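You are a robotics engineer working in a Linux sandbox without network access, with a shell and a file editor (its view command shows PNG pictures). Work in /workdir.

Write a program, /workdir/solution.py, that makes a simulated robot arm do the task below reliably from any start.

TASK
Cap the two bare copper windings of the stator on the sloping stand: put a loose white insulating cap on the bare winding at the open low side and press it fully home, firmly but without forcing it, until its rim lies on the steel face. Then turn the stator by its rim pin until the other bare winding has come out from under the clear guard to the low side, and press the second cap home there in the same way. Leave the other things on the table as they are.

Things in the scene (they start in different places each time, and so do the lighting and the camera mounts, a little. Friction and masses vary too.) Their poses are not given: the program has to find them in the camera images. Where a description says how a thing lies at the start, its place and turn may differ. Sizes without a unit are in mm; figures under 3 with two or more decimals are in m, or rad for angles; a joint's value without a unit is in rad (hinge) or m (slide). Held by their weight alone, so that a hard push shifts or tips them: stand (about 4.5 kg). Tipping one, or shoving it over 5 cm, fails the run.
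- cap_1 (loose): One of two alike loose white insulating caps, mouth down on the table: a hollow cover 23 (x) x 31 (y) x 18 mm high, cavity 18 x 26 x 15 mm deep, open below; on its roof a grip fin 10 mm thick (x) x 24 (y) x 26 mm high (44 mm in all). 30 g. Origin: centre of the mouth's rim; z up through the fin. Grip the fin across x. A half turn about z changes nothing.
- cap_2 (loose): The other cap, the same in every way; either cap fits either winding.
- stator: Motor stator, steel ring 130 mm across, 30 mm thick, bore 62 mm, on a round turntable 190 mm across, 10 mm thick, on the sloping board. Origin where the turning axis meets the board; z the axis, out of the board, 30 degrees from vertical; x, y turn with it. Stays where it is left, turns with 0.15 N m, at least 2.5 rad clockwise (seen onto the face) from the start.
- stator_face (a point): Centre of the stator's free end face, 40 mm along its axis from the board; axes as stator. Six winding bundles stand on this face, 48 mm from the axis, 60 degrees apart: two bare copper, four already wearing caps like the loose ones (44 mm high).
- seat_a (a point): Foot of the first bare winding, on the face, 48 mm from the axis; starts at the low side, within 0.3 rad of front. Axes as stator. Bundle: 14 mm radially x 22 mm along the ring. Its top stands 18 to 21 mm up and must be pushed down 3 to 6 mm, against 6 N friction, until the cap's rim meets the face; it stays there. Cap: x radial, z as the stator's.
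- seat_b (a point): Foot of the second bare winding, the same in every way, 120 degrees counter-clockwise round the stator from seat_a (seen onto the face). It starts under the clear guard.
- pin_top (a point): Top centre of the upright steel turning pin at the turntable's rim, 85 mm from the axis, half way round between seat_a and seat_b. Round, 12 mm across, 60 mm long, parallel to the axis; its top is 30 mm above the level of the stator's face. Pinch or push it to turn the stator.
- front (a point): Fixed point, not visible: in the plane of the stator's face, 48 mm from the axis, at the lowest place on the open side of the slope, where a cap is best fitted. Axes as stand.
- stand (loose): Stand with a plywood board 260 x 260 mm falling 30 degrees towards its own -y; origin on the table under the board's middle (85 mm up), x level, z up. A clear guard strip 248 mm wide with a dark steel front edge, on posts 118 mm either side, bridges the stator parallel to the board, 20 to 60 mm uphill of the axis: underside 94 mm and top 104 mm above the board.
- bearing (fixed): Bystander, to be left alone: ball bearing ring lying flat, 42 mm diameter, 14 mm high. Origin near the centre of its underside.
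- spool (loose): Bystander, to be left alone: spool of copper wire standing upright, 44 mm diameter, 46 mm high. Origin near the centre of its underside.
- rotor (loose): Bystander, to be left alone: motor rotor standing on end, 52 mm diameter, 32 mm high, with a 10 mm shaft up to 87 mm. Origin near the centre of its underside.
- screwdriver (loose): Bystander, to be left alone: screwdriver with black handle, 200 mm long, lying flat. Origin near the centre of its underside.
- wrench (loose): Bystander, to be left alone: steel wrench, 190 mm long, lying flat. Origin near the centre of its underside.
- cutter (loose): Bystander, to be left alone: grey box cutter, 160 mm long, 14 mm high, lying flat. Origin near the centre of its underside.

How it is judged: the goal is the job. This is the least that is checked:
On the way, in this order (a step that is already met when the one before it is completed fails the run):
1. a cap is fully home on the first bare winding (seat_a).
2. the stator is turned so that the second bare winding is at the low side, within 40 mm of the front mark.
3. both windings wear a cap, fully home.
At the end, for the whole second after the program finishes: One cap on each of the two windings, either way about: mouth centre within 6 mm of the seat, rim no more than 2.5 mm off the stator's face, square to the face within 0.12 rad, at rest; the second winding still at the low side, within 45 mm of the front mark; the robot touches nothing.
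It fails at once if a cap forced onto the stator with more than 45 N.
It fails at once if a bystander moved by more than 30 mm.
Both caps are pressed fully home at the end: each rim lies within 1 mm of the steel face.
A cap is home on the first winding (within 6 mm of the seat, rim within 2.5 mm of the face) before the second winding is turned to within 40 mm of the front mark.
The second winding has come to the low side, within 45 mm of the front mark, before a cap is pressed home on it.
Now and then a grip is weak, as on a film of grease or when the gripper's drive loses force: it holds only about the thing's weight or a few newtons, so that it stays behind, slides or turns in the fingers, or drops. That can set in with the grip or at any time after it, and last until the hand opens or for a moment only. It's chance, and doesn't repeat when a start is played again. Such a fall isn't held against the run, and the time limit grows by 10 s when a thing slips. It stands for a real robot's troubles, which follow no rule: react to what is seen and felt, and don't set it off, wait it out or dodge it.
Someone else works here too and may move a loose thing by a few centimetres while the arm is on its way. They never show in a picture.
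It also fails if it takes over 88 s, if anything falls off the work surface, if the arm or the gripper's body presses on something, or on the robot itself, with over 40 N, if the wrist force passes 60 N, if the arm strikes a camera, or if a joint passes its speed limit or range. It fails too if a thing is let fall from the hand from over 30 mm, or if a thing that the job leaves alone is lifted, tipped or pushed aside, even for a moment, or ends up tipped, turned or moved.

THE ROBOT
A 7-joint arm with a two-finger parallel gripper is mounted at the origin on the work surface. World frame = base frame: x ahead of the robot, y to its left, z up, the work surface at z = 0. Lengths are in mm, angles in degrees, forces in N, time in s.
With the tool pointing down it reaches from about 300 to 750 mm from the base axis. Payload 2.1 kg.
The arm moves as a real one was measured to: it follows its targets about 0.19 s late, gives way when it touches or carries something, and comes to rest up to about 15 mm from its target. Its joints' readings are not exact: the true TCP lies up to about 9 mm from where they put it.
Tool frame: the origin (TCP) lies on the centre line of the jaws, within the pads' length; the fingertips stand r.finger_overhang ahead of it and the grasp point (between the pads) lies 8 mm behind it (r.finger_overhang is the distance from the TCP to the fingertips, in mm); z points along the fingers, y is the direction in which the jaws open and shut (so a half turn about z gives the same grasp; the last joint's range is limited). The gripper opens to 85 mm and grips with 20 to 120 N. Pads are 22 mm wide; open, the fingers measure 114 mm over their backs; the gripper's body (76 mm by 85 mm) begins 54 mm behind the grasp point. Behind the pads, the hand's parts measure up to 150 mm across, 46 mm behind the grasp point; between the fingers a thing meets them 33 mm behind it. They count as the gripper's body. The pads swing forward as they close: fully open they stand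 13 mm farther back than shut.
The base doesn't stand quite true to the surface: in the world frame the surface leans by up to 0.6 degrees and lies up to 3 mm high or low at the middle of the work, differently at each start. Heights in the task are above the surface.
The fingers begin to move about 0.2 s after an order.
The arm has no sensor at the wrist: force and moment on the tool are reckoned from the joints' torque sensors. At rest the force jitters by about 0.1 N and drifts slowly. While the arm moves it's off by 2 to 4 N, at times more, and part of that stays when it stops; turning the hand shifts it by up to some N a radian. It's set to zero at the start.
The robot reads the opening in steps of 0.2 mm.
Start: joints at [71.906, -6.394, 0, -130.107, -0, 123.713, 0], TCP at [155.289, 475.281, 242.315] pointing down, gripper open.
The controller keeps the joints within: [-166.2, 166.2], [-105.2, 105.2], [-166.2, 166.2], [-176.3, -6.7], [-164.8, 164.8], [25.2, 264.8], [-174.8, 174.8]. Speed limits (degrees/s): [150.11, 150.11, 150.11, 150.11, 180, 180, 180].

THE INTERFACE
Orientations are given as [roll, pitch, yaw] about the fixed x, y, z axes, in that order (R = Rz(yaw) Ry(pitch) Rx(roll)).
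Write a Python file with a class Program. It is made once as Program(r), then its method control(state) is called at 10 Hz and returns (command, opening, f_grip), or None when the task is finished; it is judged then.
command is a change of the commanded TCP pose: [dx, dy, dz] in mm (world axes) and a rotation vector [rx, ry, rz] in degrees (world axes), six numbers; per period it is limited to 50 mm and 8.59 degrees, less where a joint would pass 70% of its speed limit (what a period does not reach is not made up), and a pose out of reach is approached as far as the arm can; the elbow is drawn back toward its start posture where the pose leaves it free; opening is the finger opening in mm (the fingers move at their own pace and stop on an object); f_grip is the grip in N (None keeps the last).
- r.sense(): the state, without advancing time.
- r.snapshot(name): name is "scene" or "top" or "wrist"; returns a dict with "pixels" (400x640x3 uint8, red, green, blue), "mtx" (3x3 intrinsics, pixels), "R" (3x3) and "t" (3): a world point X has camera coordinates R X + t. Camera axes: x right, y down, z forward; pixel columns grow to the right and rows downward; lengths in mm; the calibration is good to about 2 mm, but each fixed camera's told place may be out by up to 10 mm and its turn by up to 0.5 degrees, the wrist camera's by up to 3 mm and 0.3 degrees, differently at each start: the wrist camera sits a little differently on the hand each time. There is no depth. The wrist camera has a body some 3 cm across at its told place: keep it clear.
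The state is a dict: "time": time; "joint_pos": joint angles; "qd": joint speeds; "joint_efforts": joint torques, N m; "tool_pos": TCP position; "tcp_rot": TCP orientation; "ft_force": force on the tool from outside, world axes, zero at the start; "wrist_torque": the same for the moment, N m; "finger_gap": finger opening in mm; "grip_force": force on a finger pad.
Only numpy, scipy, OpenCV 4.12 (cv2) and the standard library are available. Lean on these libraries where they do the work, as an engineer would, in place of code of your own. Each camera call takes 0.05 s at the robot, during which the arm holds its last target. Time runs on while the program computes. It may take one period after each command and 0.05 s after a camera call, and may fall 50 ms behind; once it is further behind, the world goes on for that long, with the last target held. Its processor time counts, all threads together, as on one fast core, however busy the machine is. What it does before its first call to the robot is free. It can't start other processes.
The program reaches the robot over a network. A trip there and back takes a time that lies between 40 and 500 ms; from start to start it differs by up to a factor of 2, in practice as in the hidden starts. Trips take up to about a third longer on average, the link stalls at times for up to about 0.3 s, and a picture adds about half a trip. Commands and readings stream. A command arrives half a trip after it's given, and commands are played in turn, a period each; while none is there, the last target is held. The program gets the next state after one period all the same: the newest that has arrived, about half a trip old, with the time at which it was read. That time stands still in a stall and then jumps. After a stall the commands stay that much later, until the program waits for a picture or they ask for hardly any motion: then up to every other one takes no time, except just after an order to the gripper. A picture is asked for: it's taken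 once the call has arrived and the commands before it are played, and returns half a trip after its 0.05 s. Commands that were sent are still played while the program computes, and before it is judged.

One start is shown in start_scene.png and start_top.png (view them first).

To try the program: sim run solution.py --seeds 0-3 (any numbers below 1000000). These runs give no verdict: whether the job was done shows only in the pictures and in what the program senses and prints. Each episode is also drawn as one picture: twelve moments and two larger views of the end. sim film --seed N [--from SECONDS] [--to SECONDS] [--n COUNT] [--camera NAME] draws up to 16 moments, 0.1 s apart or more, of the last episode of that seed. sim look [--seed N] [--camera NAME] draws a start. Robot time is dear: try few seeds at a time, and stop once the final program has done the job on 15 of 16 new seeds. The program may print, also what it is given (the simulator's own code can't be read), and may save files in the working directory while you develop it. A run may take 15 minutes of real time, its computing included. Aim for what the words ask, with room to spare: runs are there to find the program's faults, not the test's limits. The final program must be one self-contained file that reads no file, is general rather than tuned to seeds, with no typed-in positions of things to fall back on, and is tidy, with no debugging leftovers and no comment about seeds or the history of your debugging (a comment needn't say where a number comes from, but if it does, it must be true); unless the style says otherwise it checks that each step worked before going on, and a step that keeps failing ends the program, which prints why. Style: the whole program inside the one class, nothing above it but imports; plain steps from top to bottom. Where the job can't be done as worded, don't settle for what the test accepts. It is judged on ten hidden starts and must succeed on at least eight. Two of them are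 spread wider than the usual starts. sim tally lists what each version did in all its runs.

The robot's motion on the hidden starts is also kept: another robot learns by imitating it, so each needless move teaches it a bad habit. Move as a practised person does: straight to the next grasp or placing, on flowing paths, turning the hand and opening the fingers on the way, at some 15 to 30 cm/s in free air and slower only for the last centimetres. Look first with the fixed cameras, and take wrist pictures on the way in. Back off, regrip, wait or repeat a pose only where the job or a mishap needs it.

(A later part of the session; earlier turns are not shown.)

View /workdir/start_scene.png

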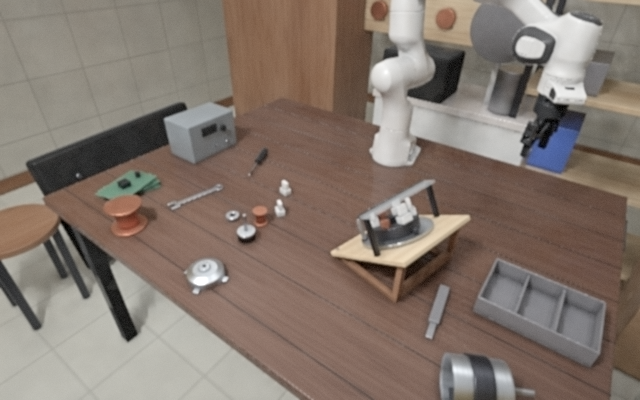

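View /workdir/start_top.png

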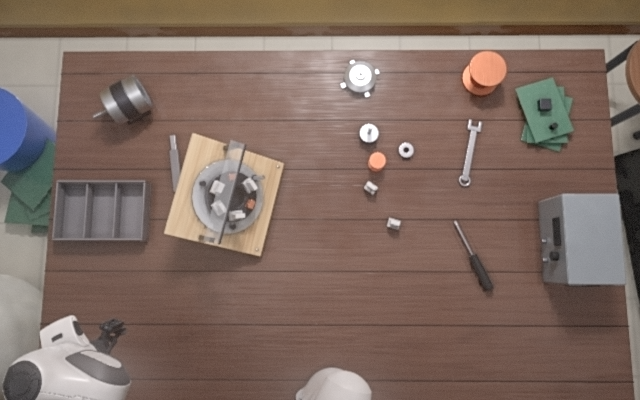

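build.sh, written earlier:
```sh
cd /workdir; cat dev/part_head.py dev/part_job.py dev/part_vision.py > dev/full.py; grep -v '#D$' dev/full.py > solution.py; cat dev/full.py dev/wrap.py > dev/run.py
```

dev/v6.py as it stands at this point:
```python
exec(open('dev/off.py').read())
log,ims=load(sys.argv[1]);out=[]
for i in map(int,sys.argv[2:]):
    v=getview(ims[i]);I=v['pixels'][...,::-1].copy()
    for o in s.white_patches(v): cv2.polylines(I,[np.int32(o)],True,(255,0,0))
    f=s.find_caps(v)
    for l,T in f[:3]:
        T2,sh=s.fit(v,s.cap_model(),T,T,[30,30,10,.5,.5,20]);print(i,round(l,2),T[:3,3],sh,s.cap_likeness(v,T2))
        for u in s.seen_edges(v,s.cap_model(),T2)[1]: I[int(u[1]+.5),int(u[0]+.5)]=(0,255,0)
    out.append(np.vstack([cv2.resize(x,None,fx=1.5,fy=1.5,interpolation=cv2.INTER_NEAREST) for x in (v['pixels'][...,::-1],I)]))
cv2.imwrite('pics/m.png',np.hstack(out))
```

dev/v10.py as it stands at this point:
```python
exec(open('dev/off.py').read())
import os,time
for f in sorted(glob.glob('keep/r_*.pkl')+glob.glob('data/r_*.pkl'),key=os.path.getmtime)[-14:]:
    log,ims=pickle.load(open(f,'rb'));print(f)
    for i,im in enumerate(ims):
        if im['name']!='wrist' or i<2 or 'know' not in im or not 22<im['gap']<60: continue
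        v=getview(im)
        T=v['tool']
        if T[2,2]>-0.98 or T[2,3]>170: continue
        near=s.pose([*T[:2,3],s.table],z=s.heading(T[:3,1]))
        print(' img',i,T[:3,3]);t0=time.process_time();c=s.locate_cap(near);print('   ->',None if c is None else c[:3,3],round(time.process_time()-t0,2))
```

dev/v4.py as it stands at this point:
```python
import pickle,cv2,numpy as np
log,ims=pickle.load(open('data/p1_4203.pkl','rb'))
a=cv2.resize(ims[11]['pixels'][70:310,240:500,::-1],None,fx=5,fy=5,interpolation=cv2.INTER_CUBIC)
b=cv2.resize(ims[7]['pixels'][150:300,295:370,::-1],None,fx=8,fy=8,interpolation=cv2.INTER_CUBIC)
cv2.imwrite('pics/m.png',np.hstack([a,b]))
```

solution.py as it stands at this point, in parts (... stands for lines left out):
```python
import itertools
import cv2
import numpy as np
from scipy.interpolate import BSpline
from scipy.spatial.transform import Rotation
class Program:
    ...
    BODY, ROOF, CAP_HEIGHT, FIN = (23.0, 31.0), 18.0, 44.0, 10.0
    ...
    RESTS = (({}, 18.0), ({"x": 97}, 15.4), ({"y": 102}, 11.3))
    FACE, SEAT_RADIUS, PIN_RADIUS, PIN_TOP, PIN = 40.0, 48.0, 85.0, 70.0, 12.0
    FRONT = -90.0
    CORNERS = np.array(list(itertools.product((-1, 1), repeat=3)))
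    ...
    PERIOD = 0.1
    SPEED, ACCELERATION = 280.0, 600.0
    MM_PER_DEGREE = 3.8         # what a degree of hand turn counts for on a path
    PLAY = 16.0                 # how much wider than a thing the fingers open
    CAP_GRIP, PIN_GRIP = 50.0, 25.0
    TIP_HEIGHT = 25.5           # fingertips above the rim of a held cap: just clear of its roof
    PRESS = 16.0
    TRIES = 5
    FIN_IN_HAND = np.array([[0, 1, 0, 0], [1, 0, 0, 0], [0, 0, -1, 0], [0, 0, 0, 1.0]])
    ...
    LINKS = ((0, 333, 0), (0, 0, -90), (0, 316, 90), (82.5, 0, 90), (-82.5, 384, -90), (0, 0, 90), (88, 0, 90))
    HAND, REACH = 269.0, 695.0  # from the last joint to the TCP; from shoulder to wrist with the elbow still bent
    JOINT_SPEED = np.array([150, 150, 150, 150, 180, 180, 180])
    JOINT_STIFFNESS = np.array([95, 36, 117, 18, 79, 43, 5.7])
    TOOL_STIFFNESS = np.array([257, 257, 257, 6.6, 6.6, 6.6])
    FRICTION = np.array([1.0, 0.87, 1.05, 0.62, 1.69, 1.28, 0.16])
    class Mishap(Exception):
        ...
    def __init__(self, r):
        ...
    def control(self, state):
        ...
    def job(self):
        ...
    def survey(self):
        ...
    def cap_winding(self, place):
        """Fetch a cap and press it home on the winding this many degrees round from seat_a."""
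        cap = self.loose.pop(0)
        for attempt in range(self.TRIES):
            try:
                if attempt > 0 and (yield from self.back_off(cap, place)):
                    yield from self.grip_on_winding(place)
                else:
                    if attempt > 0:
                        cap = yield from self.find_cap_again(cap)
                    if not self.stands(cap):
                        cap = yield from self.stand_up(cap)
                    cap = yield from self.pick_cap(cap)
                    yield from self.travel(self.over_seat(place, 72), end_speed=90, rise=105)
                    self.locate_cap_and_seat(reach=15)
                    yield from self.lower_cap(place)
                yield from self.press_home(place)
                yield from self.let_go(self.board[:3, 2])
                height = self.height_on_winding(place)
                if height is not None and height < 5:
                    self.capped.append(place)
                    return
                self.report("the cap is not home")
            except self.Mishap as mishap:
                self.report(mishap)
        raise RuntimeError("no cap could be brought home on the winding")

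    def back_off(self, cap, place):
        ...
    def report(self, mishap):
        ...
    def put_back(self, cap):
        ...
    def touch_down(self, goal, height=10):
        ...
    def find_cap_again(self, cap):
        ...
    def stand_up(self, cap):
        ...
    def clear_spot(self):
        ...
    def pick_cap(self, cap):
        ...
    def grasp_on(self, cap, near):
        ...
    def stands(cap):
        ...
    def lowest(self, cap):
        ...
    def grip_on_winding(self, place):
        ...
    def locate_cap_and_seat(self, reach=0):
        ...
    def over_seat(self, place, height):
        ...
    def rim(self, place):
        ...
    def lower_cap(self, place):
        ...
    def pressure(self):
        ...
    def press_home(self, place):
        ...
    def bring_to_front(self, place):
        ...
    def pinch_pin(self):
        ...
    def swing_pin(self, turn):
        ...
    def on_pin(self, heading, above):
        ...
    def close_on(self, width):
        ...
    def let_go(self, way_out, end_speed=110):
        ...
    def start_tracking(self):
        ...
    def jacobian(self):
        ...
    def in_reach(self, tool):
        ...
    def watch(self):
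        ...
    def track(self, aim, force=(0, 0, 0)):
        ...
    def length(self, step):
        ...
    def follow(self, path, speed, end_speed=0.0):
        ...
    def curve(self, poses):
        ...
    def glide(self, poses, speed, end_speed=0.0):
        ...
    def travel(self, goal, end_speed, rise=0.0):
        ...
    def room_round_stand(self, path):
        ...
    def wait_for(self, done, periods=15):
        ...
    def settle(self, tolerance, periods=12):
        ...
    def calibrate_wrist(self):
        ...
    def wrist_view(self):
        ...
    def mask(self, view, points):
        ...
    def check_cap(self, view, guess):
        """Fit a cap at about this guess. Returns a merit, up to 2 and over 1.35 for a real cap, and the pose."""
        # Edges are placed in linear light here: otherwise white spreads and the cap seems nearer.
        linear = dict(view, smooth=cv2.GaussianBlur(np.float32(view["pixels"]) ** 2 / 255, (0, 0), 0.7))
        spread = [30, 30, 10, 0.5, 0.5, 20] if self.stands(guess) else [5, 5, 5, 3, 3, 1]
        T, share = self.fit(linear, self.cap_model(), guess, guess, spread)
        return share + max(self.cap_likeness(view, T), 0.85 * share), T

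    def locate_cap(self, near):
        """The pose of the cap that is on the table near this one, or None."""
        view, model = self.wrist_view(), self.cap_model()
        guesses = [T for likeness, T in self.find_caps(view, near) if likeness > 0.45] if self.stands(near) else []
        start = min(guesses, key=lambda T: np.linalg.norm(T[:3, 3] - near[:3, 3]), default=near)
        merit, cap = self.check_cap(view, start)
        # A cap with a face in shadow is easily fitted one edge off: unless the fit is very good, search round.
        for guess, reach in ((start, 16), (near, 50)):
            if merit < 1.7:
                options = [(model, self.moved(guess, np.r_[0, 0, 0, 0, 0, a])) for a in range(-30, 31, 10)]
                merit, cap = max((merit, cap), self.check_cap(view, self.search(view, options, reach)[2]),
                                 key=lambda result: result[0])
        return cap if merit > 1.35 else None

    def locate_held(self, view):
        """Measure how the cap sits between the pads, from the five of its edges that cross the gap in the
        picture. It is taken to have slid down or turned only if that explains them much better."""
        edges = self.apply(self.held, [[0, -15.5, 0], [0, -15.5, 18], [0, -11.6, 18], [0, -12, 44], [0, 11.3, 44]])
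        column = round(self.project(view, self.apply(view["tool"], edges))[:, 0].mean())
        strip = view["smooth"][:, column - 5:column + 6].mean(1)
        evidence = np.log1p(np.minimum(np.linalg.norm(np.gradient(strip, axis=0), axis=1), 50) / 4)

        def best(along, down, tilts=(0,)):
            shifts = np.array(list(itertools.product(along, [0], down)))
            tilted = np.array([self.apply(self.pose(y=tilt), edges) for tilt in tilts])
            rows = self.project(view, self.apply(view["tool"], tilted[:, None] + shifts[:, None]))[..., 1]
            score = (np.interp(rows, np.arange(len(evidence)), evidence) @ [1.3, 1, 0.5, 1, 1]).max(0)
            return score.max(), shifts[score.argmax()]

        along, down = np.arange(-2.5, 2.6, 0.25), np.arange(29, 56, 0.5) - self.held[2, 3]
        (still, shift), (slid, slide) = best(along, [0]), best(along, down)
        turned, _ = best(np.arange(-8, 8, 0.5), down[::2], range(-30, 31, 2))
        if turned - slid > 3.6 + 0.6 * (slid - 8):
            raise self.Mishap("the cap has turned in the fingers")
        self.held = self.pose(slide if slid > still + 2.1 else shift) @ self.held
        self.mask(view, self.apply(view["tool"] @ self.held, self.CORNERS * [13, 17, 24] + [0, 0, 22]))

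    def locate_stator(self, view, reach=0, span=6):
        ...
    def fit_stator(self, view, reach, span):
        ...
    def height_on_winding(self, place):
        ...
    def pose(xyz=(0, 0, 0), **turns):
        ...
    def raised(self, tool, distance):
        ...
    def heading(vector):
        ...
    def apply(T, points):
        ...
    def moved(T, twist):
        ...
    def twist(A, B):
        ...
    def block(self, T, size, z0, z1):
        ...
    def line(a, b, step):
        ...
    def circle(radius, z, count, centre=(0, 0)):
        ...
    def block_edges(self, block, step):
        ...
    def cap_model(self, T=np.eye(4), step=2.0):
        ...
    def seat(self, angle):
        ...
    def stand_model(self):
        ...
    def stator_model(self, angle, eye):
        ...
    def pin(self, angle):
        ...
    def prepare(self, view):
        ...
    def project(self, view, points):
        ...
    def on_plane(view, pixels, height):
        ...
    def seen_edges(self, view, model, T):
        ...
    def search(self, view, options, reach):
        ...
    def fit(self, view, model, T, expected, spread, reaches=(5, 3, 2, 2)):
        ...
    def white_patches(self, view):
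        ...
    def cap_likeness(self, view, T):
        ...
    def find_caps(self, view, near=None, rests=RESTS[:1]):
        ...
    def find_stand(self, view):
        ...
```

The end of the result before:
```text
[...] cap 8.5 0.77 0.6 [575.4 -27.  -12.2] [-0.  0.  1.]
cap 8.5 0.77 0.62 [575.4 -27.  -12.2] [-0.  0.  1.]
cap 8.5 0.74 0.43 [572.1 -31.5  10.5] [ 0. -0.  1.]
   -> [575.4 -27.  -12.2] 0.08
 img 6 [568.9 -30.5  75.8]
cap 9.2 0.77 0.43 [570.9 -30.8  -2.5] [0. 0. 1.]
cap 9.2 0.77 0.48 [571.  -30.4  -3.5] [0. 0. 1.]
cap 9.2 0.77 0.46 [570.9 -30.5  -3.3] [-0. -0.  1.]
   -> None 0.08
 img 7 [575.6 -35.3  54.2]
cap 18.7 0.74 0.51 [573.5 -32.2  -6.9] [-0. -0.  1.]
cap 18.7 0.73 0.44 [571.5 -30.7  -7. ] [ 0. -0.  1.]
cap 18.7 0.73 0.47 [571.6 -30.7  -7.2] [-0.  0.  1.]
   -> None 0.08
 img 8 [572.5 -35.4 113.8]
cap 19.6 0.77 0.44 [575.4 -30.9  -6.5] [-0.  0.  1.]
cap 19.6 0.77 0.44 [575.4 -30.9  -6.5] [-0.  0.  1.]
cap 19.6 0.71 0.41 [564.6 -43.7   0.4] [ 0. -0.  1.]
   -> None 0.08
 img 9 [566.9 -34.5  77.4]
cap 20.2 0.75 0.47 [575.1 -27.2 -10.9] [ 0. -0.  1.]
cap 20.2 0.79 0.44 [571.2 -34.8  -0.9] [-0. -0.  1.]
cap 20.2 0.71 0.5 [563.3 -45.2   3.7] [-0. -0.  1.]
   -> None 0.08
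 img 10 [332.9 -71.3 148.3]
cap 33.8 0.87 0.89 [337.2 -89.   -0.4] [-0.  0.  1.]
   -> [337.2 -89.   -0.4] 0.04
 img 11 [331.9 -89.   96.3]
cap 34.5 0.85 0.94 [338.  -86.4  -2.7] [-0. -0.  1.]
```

```bash
cd /workdir && python3 - <<'E'
p='dev/part_job.py';t=open(p).read()
old=t[t.index("    def locate_cap(self, near):"):t.index("    def locate_held")]
t=t.replace(old,'''    def locate_cap(self, near):
        """The pose of the cap that is on the table near this one, or None."""
        view, model = self.wrist_view(), self.cap_model()
        guesses = [T for likeness, T in self.find_caps(view, near) if likeness > 0.45] if self.stands(near) else []
        guesses.sort(key=lambda T: np.linalg.norm(T[:3, 3] - near[:3, 3]))
        best = next((fit for fit in (self.check_cap(view, T) for T in guesses) if fit[0] > 1.35), (0, near))
        # A cap with a face in shadow is easily fitted one edge off: unless the fit is good, search round.
        for guess, reach, good in ((best[1], 16, 1.7), (near, 50, 1.5)):
            if best[0] < good:
                options = [(model, self.moved(guess, np.r_[0, 0, 0, 0, 0, a])) for a in range(-30, 31, 10)]
                best = max(best, self.check_cap(view, self.search(view, options, reach)[2]), key=lambda fit: fit[0])
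        return best[1] if best[0] > 1.35 else None

''')
open(p,'w').write(t)
E
sh dev/build.sh; sim run dev/run.py --seeds 9,10 2>&1 | cut -c1-220
```

```text
seed 9: ran (31.17 s, 0.23 s of it while the program computed)
  peaks (forces smoothed over 0.04 s; joint_speed as a share of its limit): {'wrist_N': 21.2, 'joint_speed': 0.46}; upsets: ['cap_1 was moved 22 mm at 3.5 s']
  printed:
    calib [ 1.3 -1.7 -2.5] 0.95
    cap 3.2 0.98 0.8 [494.9 -95.6  -3.3] [-0.  0.  1.]
    cap 4.0 0.91 0.83 [ 4.943e+02 -9.560e+01 -1.000e-01] [-0. -0.  1.]
    held 8.4 0.7 D -0.8 [1. 0. 0.] [ 0.2  0.  -1.6] [ 0.1  0.  33.6]
    stator 7.5 0.73 [ -8.1 -14.5  -8.4  -1.1   0.6   0. ] -86.9 -0.9
    held 7.5 0.1 D 1.4 [0. 0. 0.] [-0.5  0.  -1.1] [ 1.1  0.  33.6]
    stator 8.2 0.8 [-0.6  0.3  0.1 -0.1 -0.   0.2] -86.9 -0.0
    cross [-0.  -0.4 18.2  0.5] F>9mm 1.3
    press 10.5 end [ 0.1 -0.3  0.9] F 20.8 push 15.7
    stator 11.7 0.75 [ 0.6  0.5  1.6  0.1 -0.1  0. ] -86.7 0.2
    home? [ 2.2 -0.5  1.3] 0.85
    stator 13.9 0.81 [ 2.3  0.6 -3.9 -0.4 -0.1  0. ] -86.7 0.0
    stator 19.2 0.7 [-3.   0.8  4.7  0.4  0.1  0. ] -206.9 0.9
    cap 20.8 0.97 0.87 [ 540.1 -222.7   -2.1] [-0.01 -0.01  1.  ]
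    cap 21.6 0.98 0.88 [ 539.9 -221.2   -2.8] [ 0.   -0.01  1.  ]
    held 9.0 0.1 D -0.5 [-0.25  0.    0.  ] [-0.2  0.  -0.4] [-1.3  0.  37.9]
    stator 25.1 0.79 [ 0.9 -1.2 -2.8  0.   0.  -0.1] -207.1 -0.3
    held 7.8 0.1 D 1.2 [0.25 0.   0.  ] [ 0.   0.  -0.4] [-1.6  0.  37.9]
    stator 25.6 0.78 [-0.1  0.1  0.5 -0.  -0.2 -0.1] -207.2 -0.0
    cross [ 0.7  0.3 19.3  1.5] F>9mm 1.9
    press 28.5 end [-1.5 -3.6 -2.2] F 19.6 push 16.4
    stator 29.7 0.77 [-0.1 -0.1  1.3  0.  -0.   0. ] -207.2 -0.0
    home? [ 2.2 -1.6 -0.4] 0.88
    Both caps are home.
    tag 28881
seed 10: ran (30.23 s, 0.18 s of it while the program computed)
  peaks (forces smoothed over 0.04 s; joint_speed as a share of its limit): {'wrist_N': 18.94, 'joint_speed': 0.42}
  printed:
    calib [ 2.8  1.5 -0.7] 0.93
    cap 3.3 0.97 0.77 [ 460.6 -150.4   -4. ] [0.01 0.01 1.  ]
    cap 4.0 0.87 0.96 [ 4.589e+02 -1.516e+02  3.000e-01] [ 0. -0.  1.]
    held 10.5 0.2 D -1.2 [1.25 0.   0.  ] [ 0.  0. -3.] [-0.   0.  35.5]
    stator 7.9 0.86 [  6.4 -14.4  -5.8  -0.6   0.4   0.5] -92.7 -2.7
    held 10.7 0.1 D -1.6 [0. 0. 0.] [0.  0.  0.5] [ 1.2  0.  35.5]
    stator 8.4 0.81 [-0.2  0.7  0.3 -0.2 -0.   0. ] -92.7 0.1
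    cross [ 0.2  1.6 18.9 -1.5] F>9mm -0.2
    press 10.8 end [-0.4  1.   0.5] F 17.9 push 15.7
    stator 11.9 0.83 [ 0.1  0.8  0.5 -0.  -0.1  0.1] -92.4 0.3
    home? [2.2 1.3 1.2] 0.78
    stator 14.2 0.71 [ 0.9 -1.4 -2.1  0.   0.1 -0.2] -92.4 -0.0
    stator 19.3 0.8 [-1.3  2.3  4.2 -0.1  0.1  0.1] -205.3 2.2
    cap 20.8 0.96 0.87 [ 511.8 -204.    -0. ] [-0.01 -0.    1.  ]
    cap 21.5 0.94 0.95 [ 511.8 -202.6   -2. ] [-0.01  0.    1.  ]
    held 10.0 0.4 D -1.1 [1.25 0.   0.  ] [-1.5  0.  -6.9] [-2.4  0.  35.9]
    stator 24.7 0.82 [ 0.6 -2.5 -2.6  0.3 -0.1  0.2] -205.7 -0.4
    held 10.1 0.3 D -0.9 [-0.25  0.    0.  ] [-1.2  0.  -2.4] [-1.2  0.  35.9]
    stator 25.2 0.78 [-0.1  0.7  0.4 -0.2 -0.2 -0.1] -205.6 0.1
    cross [ 0.2  0.2 19.9 -0.9] F>9mm 0.0
    press 27.7 end [ 0.8 -1.1 -1.5] F 18.3 push 15.7
    stator 28.8 0.81 [-0.2  0.5  0.7  0.  -0.1  0. ] -205.5 0.2
    home? [ 2.2 -0.9 -0.7] 0.81
    Both caps are home.
    tag 69954
seed 9 drawn, picture: /workdir/pics/film_45_9.png
seed 10 drawn, picture: /workdir/pics/film_45_10.png
2 run
```

```bash
cd /workdir && cat dev/run.py dev/inject.py | sed "s/PLAN=None/PLAN=[(3,12,30,45)]/" > dev/inj_9.py && cat >> dev/inj_9.py <<'E'
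    REACH=660.0
    def press_home(s,place):
        s.np=getattr(s,'np',0)+1
        if s.np>1: yield from super().press_home(place)
    def height_on_winding(s,place):
        s.nh=getattr(s,'nh',0)+1
        h=super().height_on_winding(place)
        return 6 if s.nh==1 else h
E
sim run dev/inj_9.py --seeds 9 2>&1 | cut -c1-220
```

```text
seed 9: ran (41.56 s, 0.19 s of it while the program computed)
  peaks (forces smoothed over 0.04 s; joint_speed as a share of its limit): {'wrist_N': 19.71, 'joint_speed': 0.45}; upsets: ['cap_1 was moved 22 mm at 3.5 s']
  printed:
    calib [ 1.3 -1.7 -2.5] 0.95
    cap 3.2 0.98 0.78 [494.9 -95.7  -2.8] [-0.  0.  1.]
    cap 4.0 0.91 0.82 [ 4.943e+02 -9.560e+01 -1.000e-01] [ 0. -0.  1.]
    held 8.5 0.6 D -0.8 [1.25 0.   0.  ] [ 0.2  0.  -1.7] [ 0.1  0.  33.7]
    stator 7.5 0.71 [ -8.1 -14.7  -8.   -1.1   0.6   0. ] -86.8 -0.8
    held 7.6 0.1 D 1.3 [-0.25  0.    0.  ] [-0.8  0.  -1.2] [ 1.3  0.  33.7]
    stator 8.1 0.81 [-0.6  0.5 -0.2 -0.1 -0.1  0.2] -86.9 -0.1
    cross [ 0.3 -0.  18.9  0.3] F>9mm 1.2
    stator 10.5 0.81 [ 0.5  0.4  1.6  0.1 -0.1  0. ] -86.8 0.2
    home? [ 2.2 -0.4  3.8] 0.76
    At 10.5 s the cap is not home.
    stator 11.3 0.76 [-0.  -0.9 -1.4 -0.   0.1 -0.1] -86.7 0.1
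    home? [ 2.2 -0.5  4.6] 0.88
    press 15.6 end [-0.  -1.5 -4.1] F 17.3 push 23.4
    stator 16.8 0.8 [ 0.2  1.   0.6  0.  -0.1  0.1] -86.8 -0.2
    home? [ 2.2 -0.6  0.3] 0.85
    stator 19.1 0.83 [ 2.2  0.3 -3.  -0.2  0.   0.1] -86.6 0.3
    At 22.8 s the grip slipped.
    stator 23.1 0.74 [-3.6  0.8  1.6  0.2  0.2  0. ] -134.1 4.3
    At 23.1 s the winding has not come to the low side.
    stator 24.5 0.74 [ 2.4 -2.2 -0.6  0.2  0.   0.1] -135.0 -0.9
    stator 29.0 0.82 [-2.3  1.6  2.2 -0.3  0.1  0. ] -209.1 0.4
    cap 30.9 0.98 0.88 [ 540.2 -222.3   -1.8] [-0.01 -0.    1.  ]
    cap 31.7 0.98 0.88 [ 539.9 -221.2   -2.7] [-0.   -0.01  1.  ]
    held 8.9 0.0 D 0.1 [-0.5  0.   0. ] [-0.5  0.  -0.1] [-1.5  0.  38.6]
    stator 35.3 0.8 [ 1.2 -0.4 -1.3  0.2 -0.2 -0.2] -209.1 -0.1
    held 8.5 0.1 D -0.0 [0.25 0.   0.  ] [0.2 0.  0.4] [-2.   0.  38.6]
    stator 35.8 0.75 [-0.1  0.3  0.  -0.  -0.1 -0.1] -208.9 0.2
    cross [ 0.3  0.2 19.5  1.4] F>9mm 1.6
    press 38.7 end [-1.3 -1.9 -1.2] F 19.5 push 16.4
    stator 40.0 0.75 [ 0.  -0.2  1.6 -0.  -0.1  0. ] -209.2 -0.2
    home? [ 2.2 -1.6 -0.4] 0.82
    Both caps are home.
    tag 28881
seed 9 drawn, picture: /workdir/pics/film_46_9.png
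1 run
```

```bash
cd /workdir && python3 - <<'E'
p='dev/part_job.py';t=open(p).read()
a='''                if height is not None and height < 5:
'''
assert a in t
t=t.replace(a,'''                # The picture tells the height to about 2 mm, so on a later try the firm stop counts for more.
                if height is not None and height < (5 if attempt else 3):
''')
open(p,'w').write(t)
E
sh dev/build.sh; awk 'length>120{print FILENAME":"FNR": "length}' solution.py; grep -n "#" solution.py | grep -v -- ---- ; grep -n print solution.py; python3 -m pyflakes solution.py 2>&1 | head; wc -l solution.py
for n in $(grep -o "def [a-z_]*" solution.py | cut -c5-) $(grep -oE "\b[A-Z][A-Z_]{2,}\b" solution.py | sort -u); do c=$(grep -ow "$n" solution.py | wc -l); [ $c -lt 2 ] && echo unused $n; done; sim run solution.py --seeds 200-203 2>&1 | cut -c1-260
```

```text
16:    # The parts.
18:    # How a cap can rest (upright, on its end, on its side): its turn and the height of its roof's middle.
24:    # The work.
27:    MM_PER_DEGREE = 3.8         # what a degree of hand turn counts for on a path
28:    PLAY = 16.0                 # how much wider than a thing the fingers open
30:    TIP_HEIGHT = 25.5           # fingertips above the rim of a held cap: just clear of its roof
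35:    # The arm: link table (a, d, alpha), and servo stiffness and joint friction as fitted to logged moves.
37:    HAND, REACH = 269.0, 695.0  # from the last joint to the TCP; from shoulder to wrist with the elbow still bent
51:        self.gripped = 0.0      # width of what the fingers hold
52:        self.held = None        # pose of the cap last gripped, in the tool frame
53:        self.capped = []        # the windings done so far, as degrees round from seat_a
54:        self.table = 0.0        # height of the table as the arm reckons it
112:                # The picture tells the height to about 2 mm, so on a later try the firm stop counts for more.
211:        # Of the two ways round, take the one that needs least turning, now and on the way to the stator.
329:        # The hand will turn with the pin, so it is first wound the other way: until the jaws face along
330:        # the pin's path, or as far as the guard and the last joint allow.
421:            # Along the path, an error is mostly just one of timing.
533:        # Edges are placed in linear light here: otherwise white spreads and the cap seems nearer.
545:        # A cap with a face in shadow is easily fitted one edge off: unless the fit is good, search round.
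606:        resting = seat @ self.pose([2, 0, 0])       # let go, a cap slides downhill by its play
648:    # A model is (edge samples: n x [point, direction], blocks that hide what lies behind them).
739:        # Edges seen end-on are thinned out, so that all count by their length in the picture.
64:            print("Stopped:", reason)
75:        print("Both caps are home.")
131:        print(f"At {self.state['time']:.1f} s {mishap}.")
868 solution.py
unused __init__
unused control
unused BORDER_REPLICATE
unused CHAIN_APPROX_NONE
unused INTER_LINEAR
unused RETR_EXTERNAL
unused TCP
seed 200: ran (31.32 s, 0.15 s of it while the program computed)
  peaks (forces smoothed over 0.04 s; joint_speed as a share of its limit): {'wrist_N': 19.29, 'joint_speed': 0.41}
  printed:
    Both caps are home.
seed 201: ran (40.97 s, 0.3 s of it while the program computed)
  peaks (forces smoothed over 0.04 s; joint_speed as a share of its limit): {'wrist_N': 20.11, 'joint_speed': 0.49}
  printed:
    At 7.8 s the cap has turned in the fingers.
    Both caps are home.
seed 202: ran (29.99 s, 0.28 s of it while the program computed)
  peaks (forces smoothed over 0.04 s; joint_speed as a share of its limit): {'wrist_N': 19.29, 'joint_speed': 0.42}
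  printed:
    Both caps are home.
seed 203: ran (46.56 s, 0.19 s of it while the program computed)
  peaks (forces smoothed over 0.04 s; joint_speed as a share of its limit): {'wrist_N': 21.92, 'joint_speed': 0.45}; upsets: ['cap_1 was moved 23 mm at 3.7 s']
  printed:
    At 9.8 s the cap caught on the winding.
    At 13.1 s the cap does not go down over the winding.
    Both caps are home.
seed 200 drawn, picture: /workdir/pics/film_50_200.png
seed 201 drawn, picture: /workdir/pics/film_50_201.png
seed 202 drawn, picture: /workdir/pics/film_50_202.png
seed 203 drawn, picture: /workdir/pics/film_50_203.png
4 run
```

View /workdir/pics/film_50_201.png

View /workdir/pics/film_50_203.png

```bash
cd /workdir && sim film --seed 201 --from 4 --to 9 --n 12 --camera wrist; sim film --seed 203 --from 3 --to 14 --n 16 --camera wrist
```

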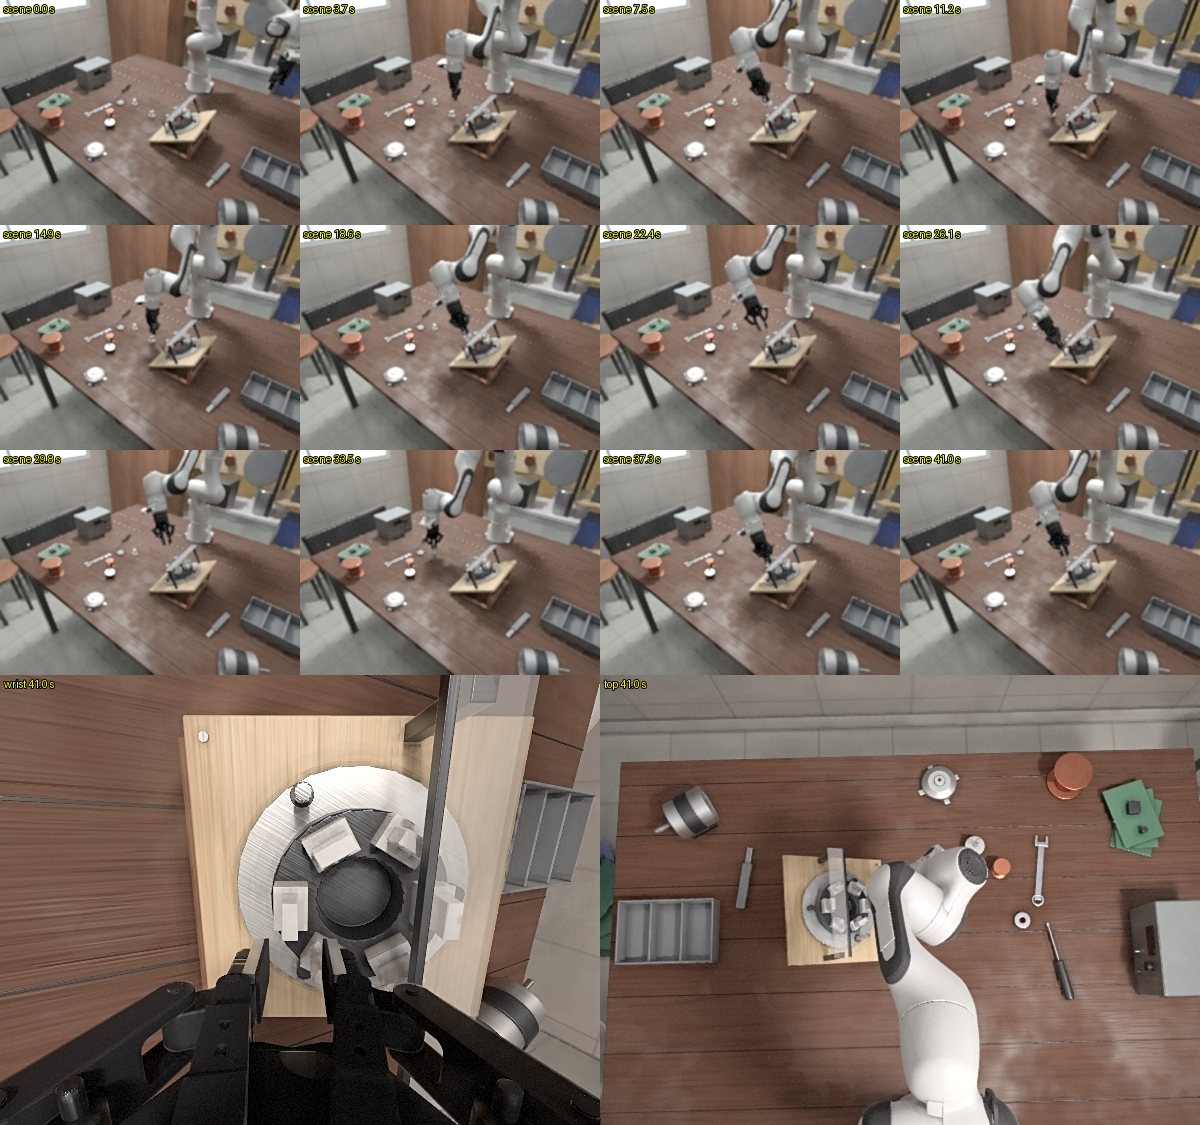

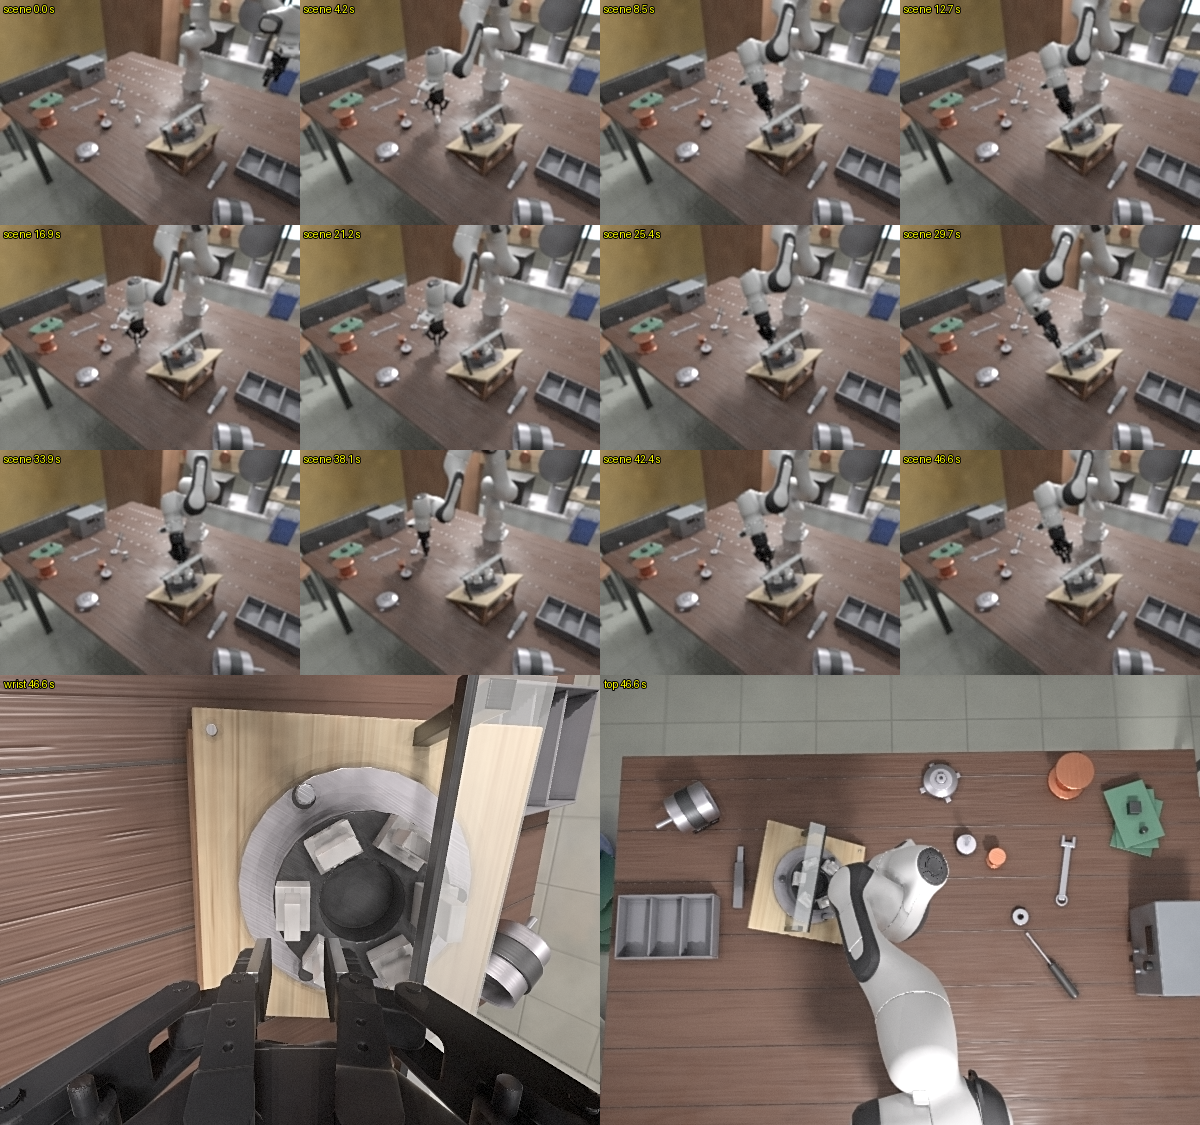

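```text
picture: /workdir/pics/part_1_201.png
picture: /workdir/pics/part_2_203.png
```

View /workdir/pics/part_1_201.png

View /workdir/pics/part_2_203.png

```bash
cd /workdir && sim run dev/run.py --seeds 201,203 2>&1 | cut -c1-220
```

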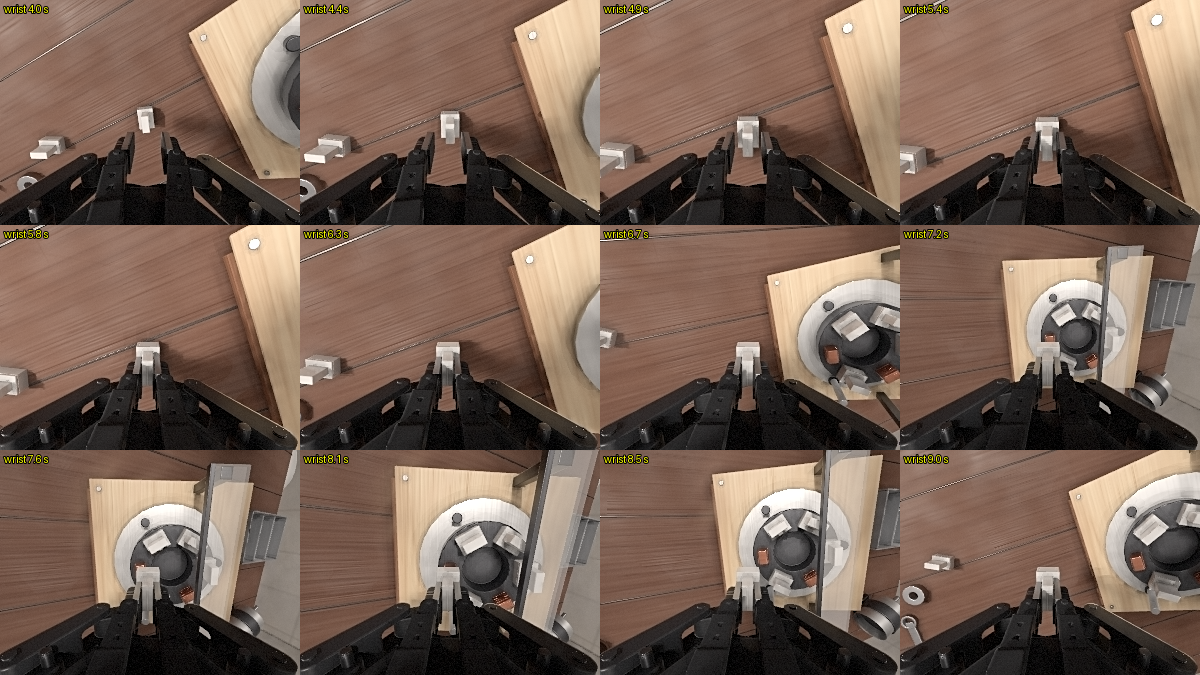

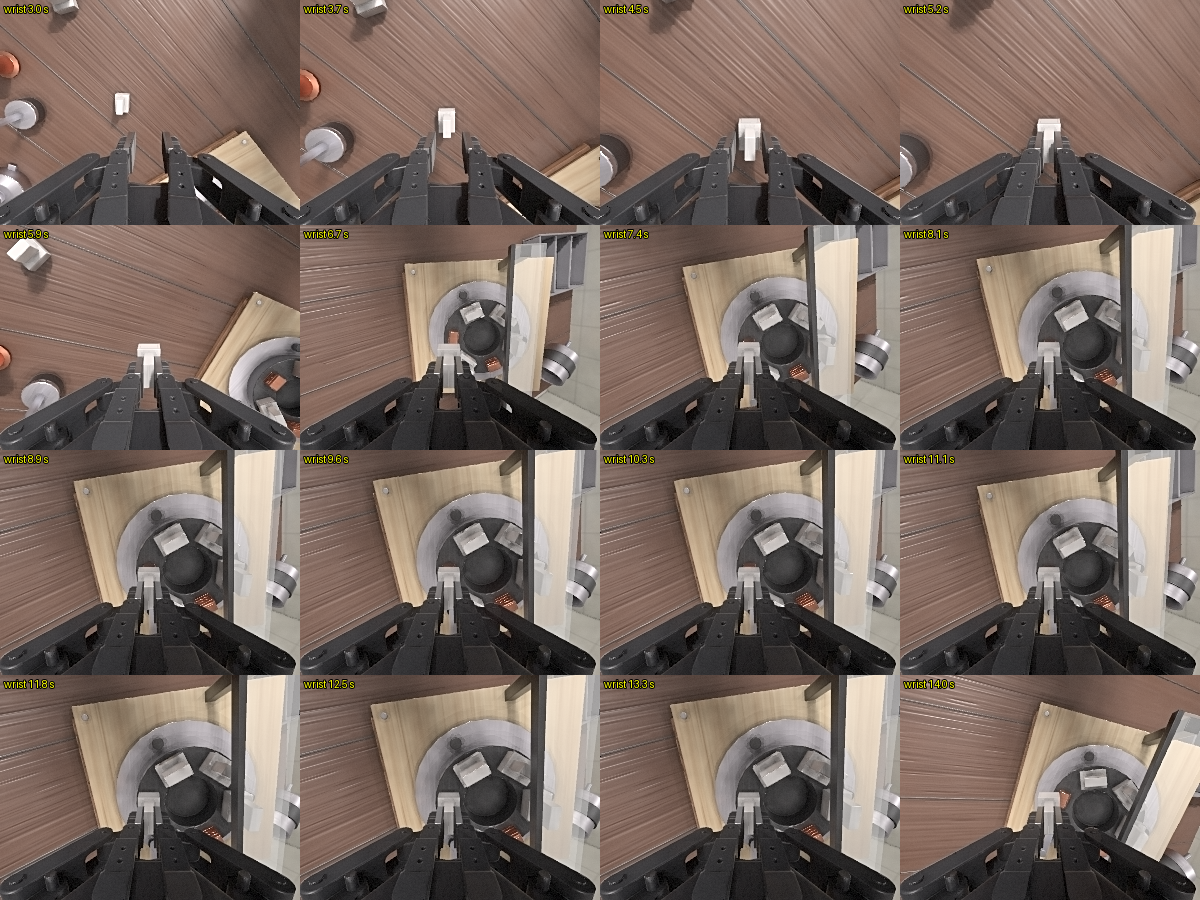

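```text
seed 201: ran (30.53 s, 0.05 s of it while the program computed)
  peaks (forces smoothed over 0.04 s; joint_speed as a share of its limit): {'wrist_N': 15.62, 'joint_speed': 0.42}
  printed:
    calib [ 1.5  0.1 -0.9] 0.95
    cap 3.3 0.95 0.95 [475.3 -46.5  -4.9] [-0.   -0.01  1.  ]
    cap 4.0 0.95 0.95 [474.4 -45.9  -5. ] [ 0.   -0.01  1.  ]
    held 6.7 0.3 D 1.7 [-0.75  0.    0.  ] [-2.2  0.  -5.8] [-1.8  0.  34.8]
    stator 6.9 0.76 [  2.2 -14.2  -7.3  -0.2   0.4  -0. ] -87.8 2.2
    held 6.9 0.4 D 3.5 [0. 0. 0.] [2.5 0.  7.7] [-2.5  0.  34.8]
    stator 7.7 0.79 [-0.5  0.3  0.8  0.2  0.1  0. ] -87.5 0.3
    cross [ 1.5  1.6 19.3 -0.9] F>9mm -0.2
    press 9.9 end [0.9 0.8 0.4] F 14.9 push 12.5
    stator 11.1 0.78 [-0.1  0.3  0.1 -0.4 -0.1  0.1] -87.5 0.1
    home? [2.1 0.9 1.5] 0.87
    stator 13.3 0.8 [ 0.8 -1.9 -2.1 -0.6  0.3  0.1] -87.6 -0.1
    stator 18.7 0.81 [-1.   2.9  3.5  0.4 -0.3 -0. ] -210.2 -1.7
    cap 20.6 0.98 0.85 [ 442.3 -207.7   -4.3] [-0.  0.  1.]
    cap 21.3 0.98 0.96 [ 442.3 -206.3   -5.4] [-0. -0.  1.]
    held 6.8 1.7 D -0.3 [0.5 0.  0. ] [-1.8  0.  -7.2] [-0.8  0.  36.7]
    stator 24.9 0.77 [ 0.5 -1.7 -2.   0.4  0.2 -0.1] -210.5 -0.3
    held 6.7 0.2 D 2.1 [0.75 0.   0.  ] [ 1.   0.  18.8] [-0.3  0.  36.7]
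    stator 25.5 0.75 [-0.2  0.6  0.4 -0.1 -0.1 -0. ] -210.3 0.2
    cross [ 0.6 -0.5 20.1 -0.2] F>9mm 0.4
    press 27.9 end [0.4 0.2 1.3] F 15.0 push 12.5
    stator 29.1 0.76 [ 0.   0.2  0.4 -0.1 -0.2  0. ] -210.1 0.2
    home? [2.  0.3 0.5] 0.8
    Both caps are home.
    tag 53954
seed 203: ran (30.41 s, 0.07 s of it while the program computed)
  peaks (forces smoothed over 0.04 s; joint_speed as a share of its limit): {'wrist_N': 15.76, 'joint_speed': 0.44}; upsets: ['cap_1 was moved 23 mm at 3.7 s']
  printed:
    calib [ 1.9 -0.7  0.5] 0.92
    cap 3.0 0.96 0.76 [553.4 -45.3   5.4] [-0.01 -0.    1.  ]
    cap 3.6 0.96 0.89 [552.8 -44.8   2.1] [-0.01 -0.    1.  ]
    held 7.1 0.2 D 1.3 [1.75 0.   0.  ] [ 1.2  0.  -1.1] [-2.2  0.  33.6]
    stator 6.8 0.77 [  5.7 -22.6  -5.   -0.9   0.1   0. ] -98.5 -0.5
    held 7.0 0.5 D 1.9 [-0.5  0.   0. ] [-2.   0.  -3.1] [-0.5  0.  33.6]
    stator 7.3 0.79 [-0.3 -0.3  0.4 -0.  -0.   0.1] -98.2 0.3
    cross [ 1.2  0.6 20.   1.3] F>9mm 1.7
    press 9.8 end [0.9 0.7 0.3] F 16.5 push 12.5
    stator 10.9 0.72 [-0.3  0.1  1.9 -0.   0.   0.1] -97.9 0.3
    home? [2.  1.7 0.3] 0.87
    stator 13.4 0.84 [ 0.6 -2.2 -3.8 -0.3 -0.1 -0.1] -98.0 -0.1
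    stator 18.8 0.68 [-1.1  3.3  6.1  1.1  0.1  0.2] -208.0 -1.5
    cap 20.8 0.95 0.92 [ 487.9 -190.4    2.1] [-0.   -0.01  1.  ]
    cap 21.4 0.95 0.88 [ 4.881e+02 -1.888e+02 -1.000e-01] [ 0.   -0.01  1.  ]
    held 8.4 0.1 D -0.3 [0.25 0.   0.  ] [0.8 0.  0.8] [-2.2  0.  37.2]
    stator 25.0 0.69 [ 0.8 -1.  -4.7 -0.6  0.1 -0.2] -208.0 0.0
    held 8.1 -0.1 D 0.1 [0. 0. 0.] [-0.2  0.  -0.7] [-1.9  0.  37.2]
    stator 25.6 0.69 [-0.2  0.   0.5 -0.3 -0.2 -0.1] -207.9 0.1
    cross [-0.1  2.2 19.8  0. ] F>9mm 1.0
    press 27.9 end [-0.1  1.1 -0. ] F 15.9 push 12.5
    stator 29.0 0.7 [-0.1 -0.4  1.8 -0.1 -0.1  0. ] -207.5 0.4
    home? [ 2.   1.6 -0.6] 0.78
    Both caps are home.
    tag 55459
seed 201 drawn, picture: /workdir/pics/film_52_201.png
seed 203 drawn, picture: /workdir/pics/film_52_203.png
2 run
```

```bash
cd /workdir && cp data/r_53954.pkl data/r_55459.pkl data/r_28881.pkl data/r_69954.pkl keep/ && cat > dev/v11.py <<'E'
exec(open('dev/off.py').read())
import os
seen=set();D=[]
for f in sorted(glob.glob('keep/*.pkl')+glob.glob('data/r_*.pkl'),key=os.path.getmtime)[::-1]:
    try: log,ims=pickle.load(open(f,'rb'))
    except Exception: continue
    for i,im in enumerate(ims):
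        if im['name']!='wrist' or 'know' not in im or not 8<im['gap']<12.5 or im['know']['held'] is None: continue
        h=hash(im['pixels'].tobytes())
        if h in seen: continue
        seen.add(h);D.append((f,i,im))
pickle.dump(D,open('dev/held.pkl','wb'));print(len(D))
tiles=[]
for n,(f,i,im) in enumerate(D[:60]):
    I=cv2.resize(im['pixels'][195:345,280:350,::-1],None,fx=2,fy=2,interpolation=cv2.INTER_CUBIC).copy()
    cv2.putText(I,'%d %s %d'%(n,f[-9:-4],i),(2,12),0,.4,(0,255,255));tiles.append(I)
cv2.imwrite('pics/m.png',np.vstack([np.hstack(tiles[k:k+12]) for k in range(0,48,12)]))
E
python3 dev/v11.py
```

View /workdir/pics/m.png

```text
101
```

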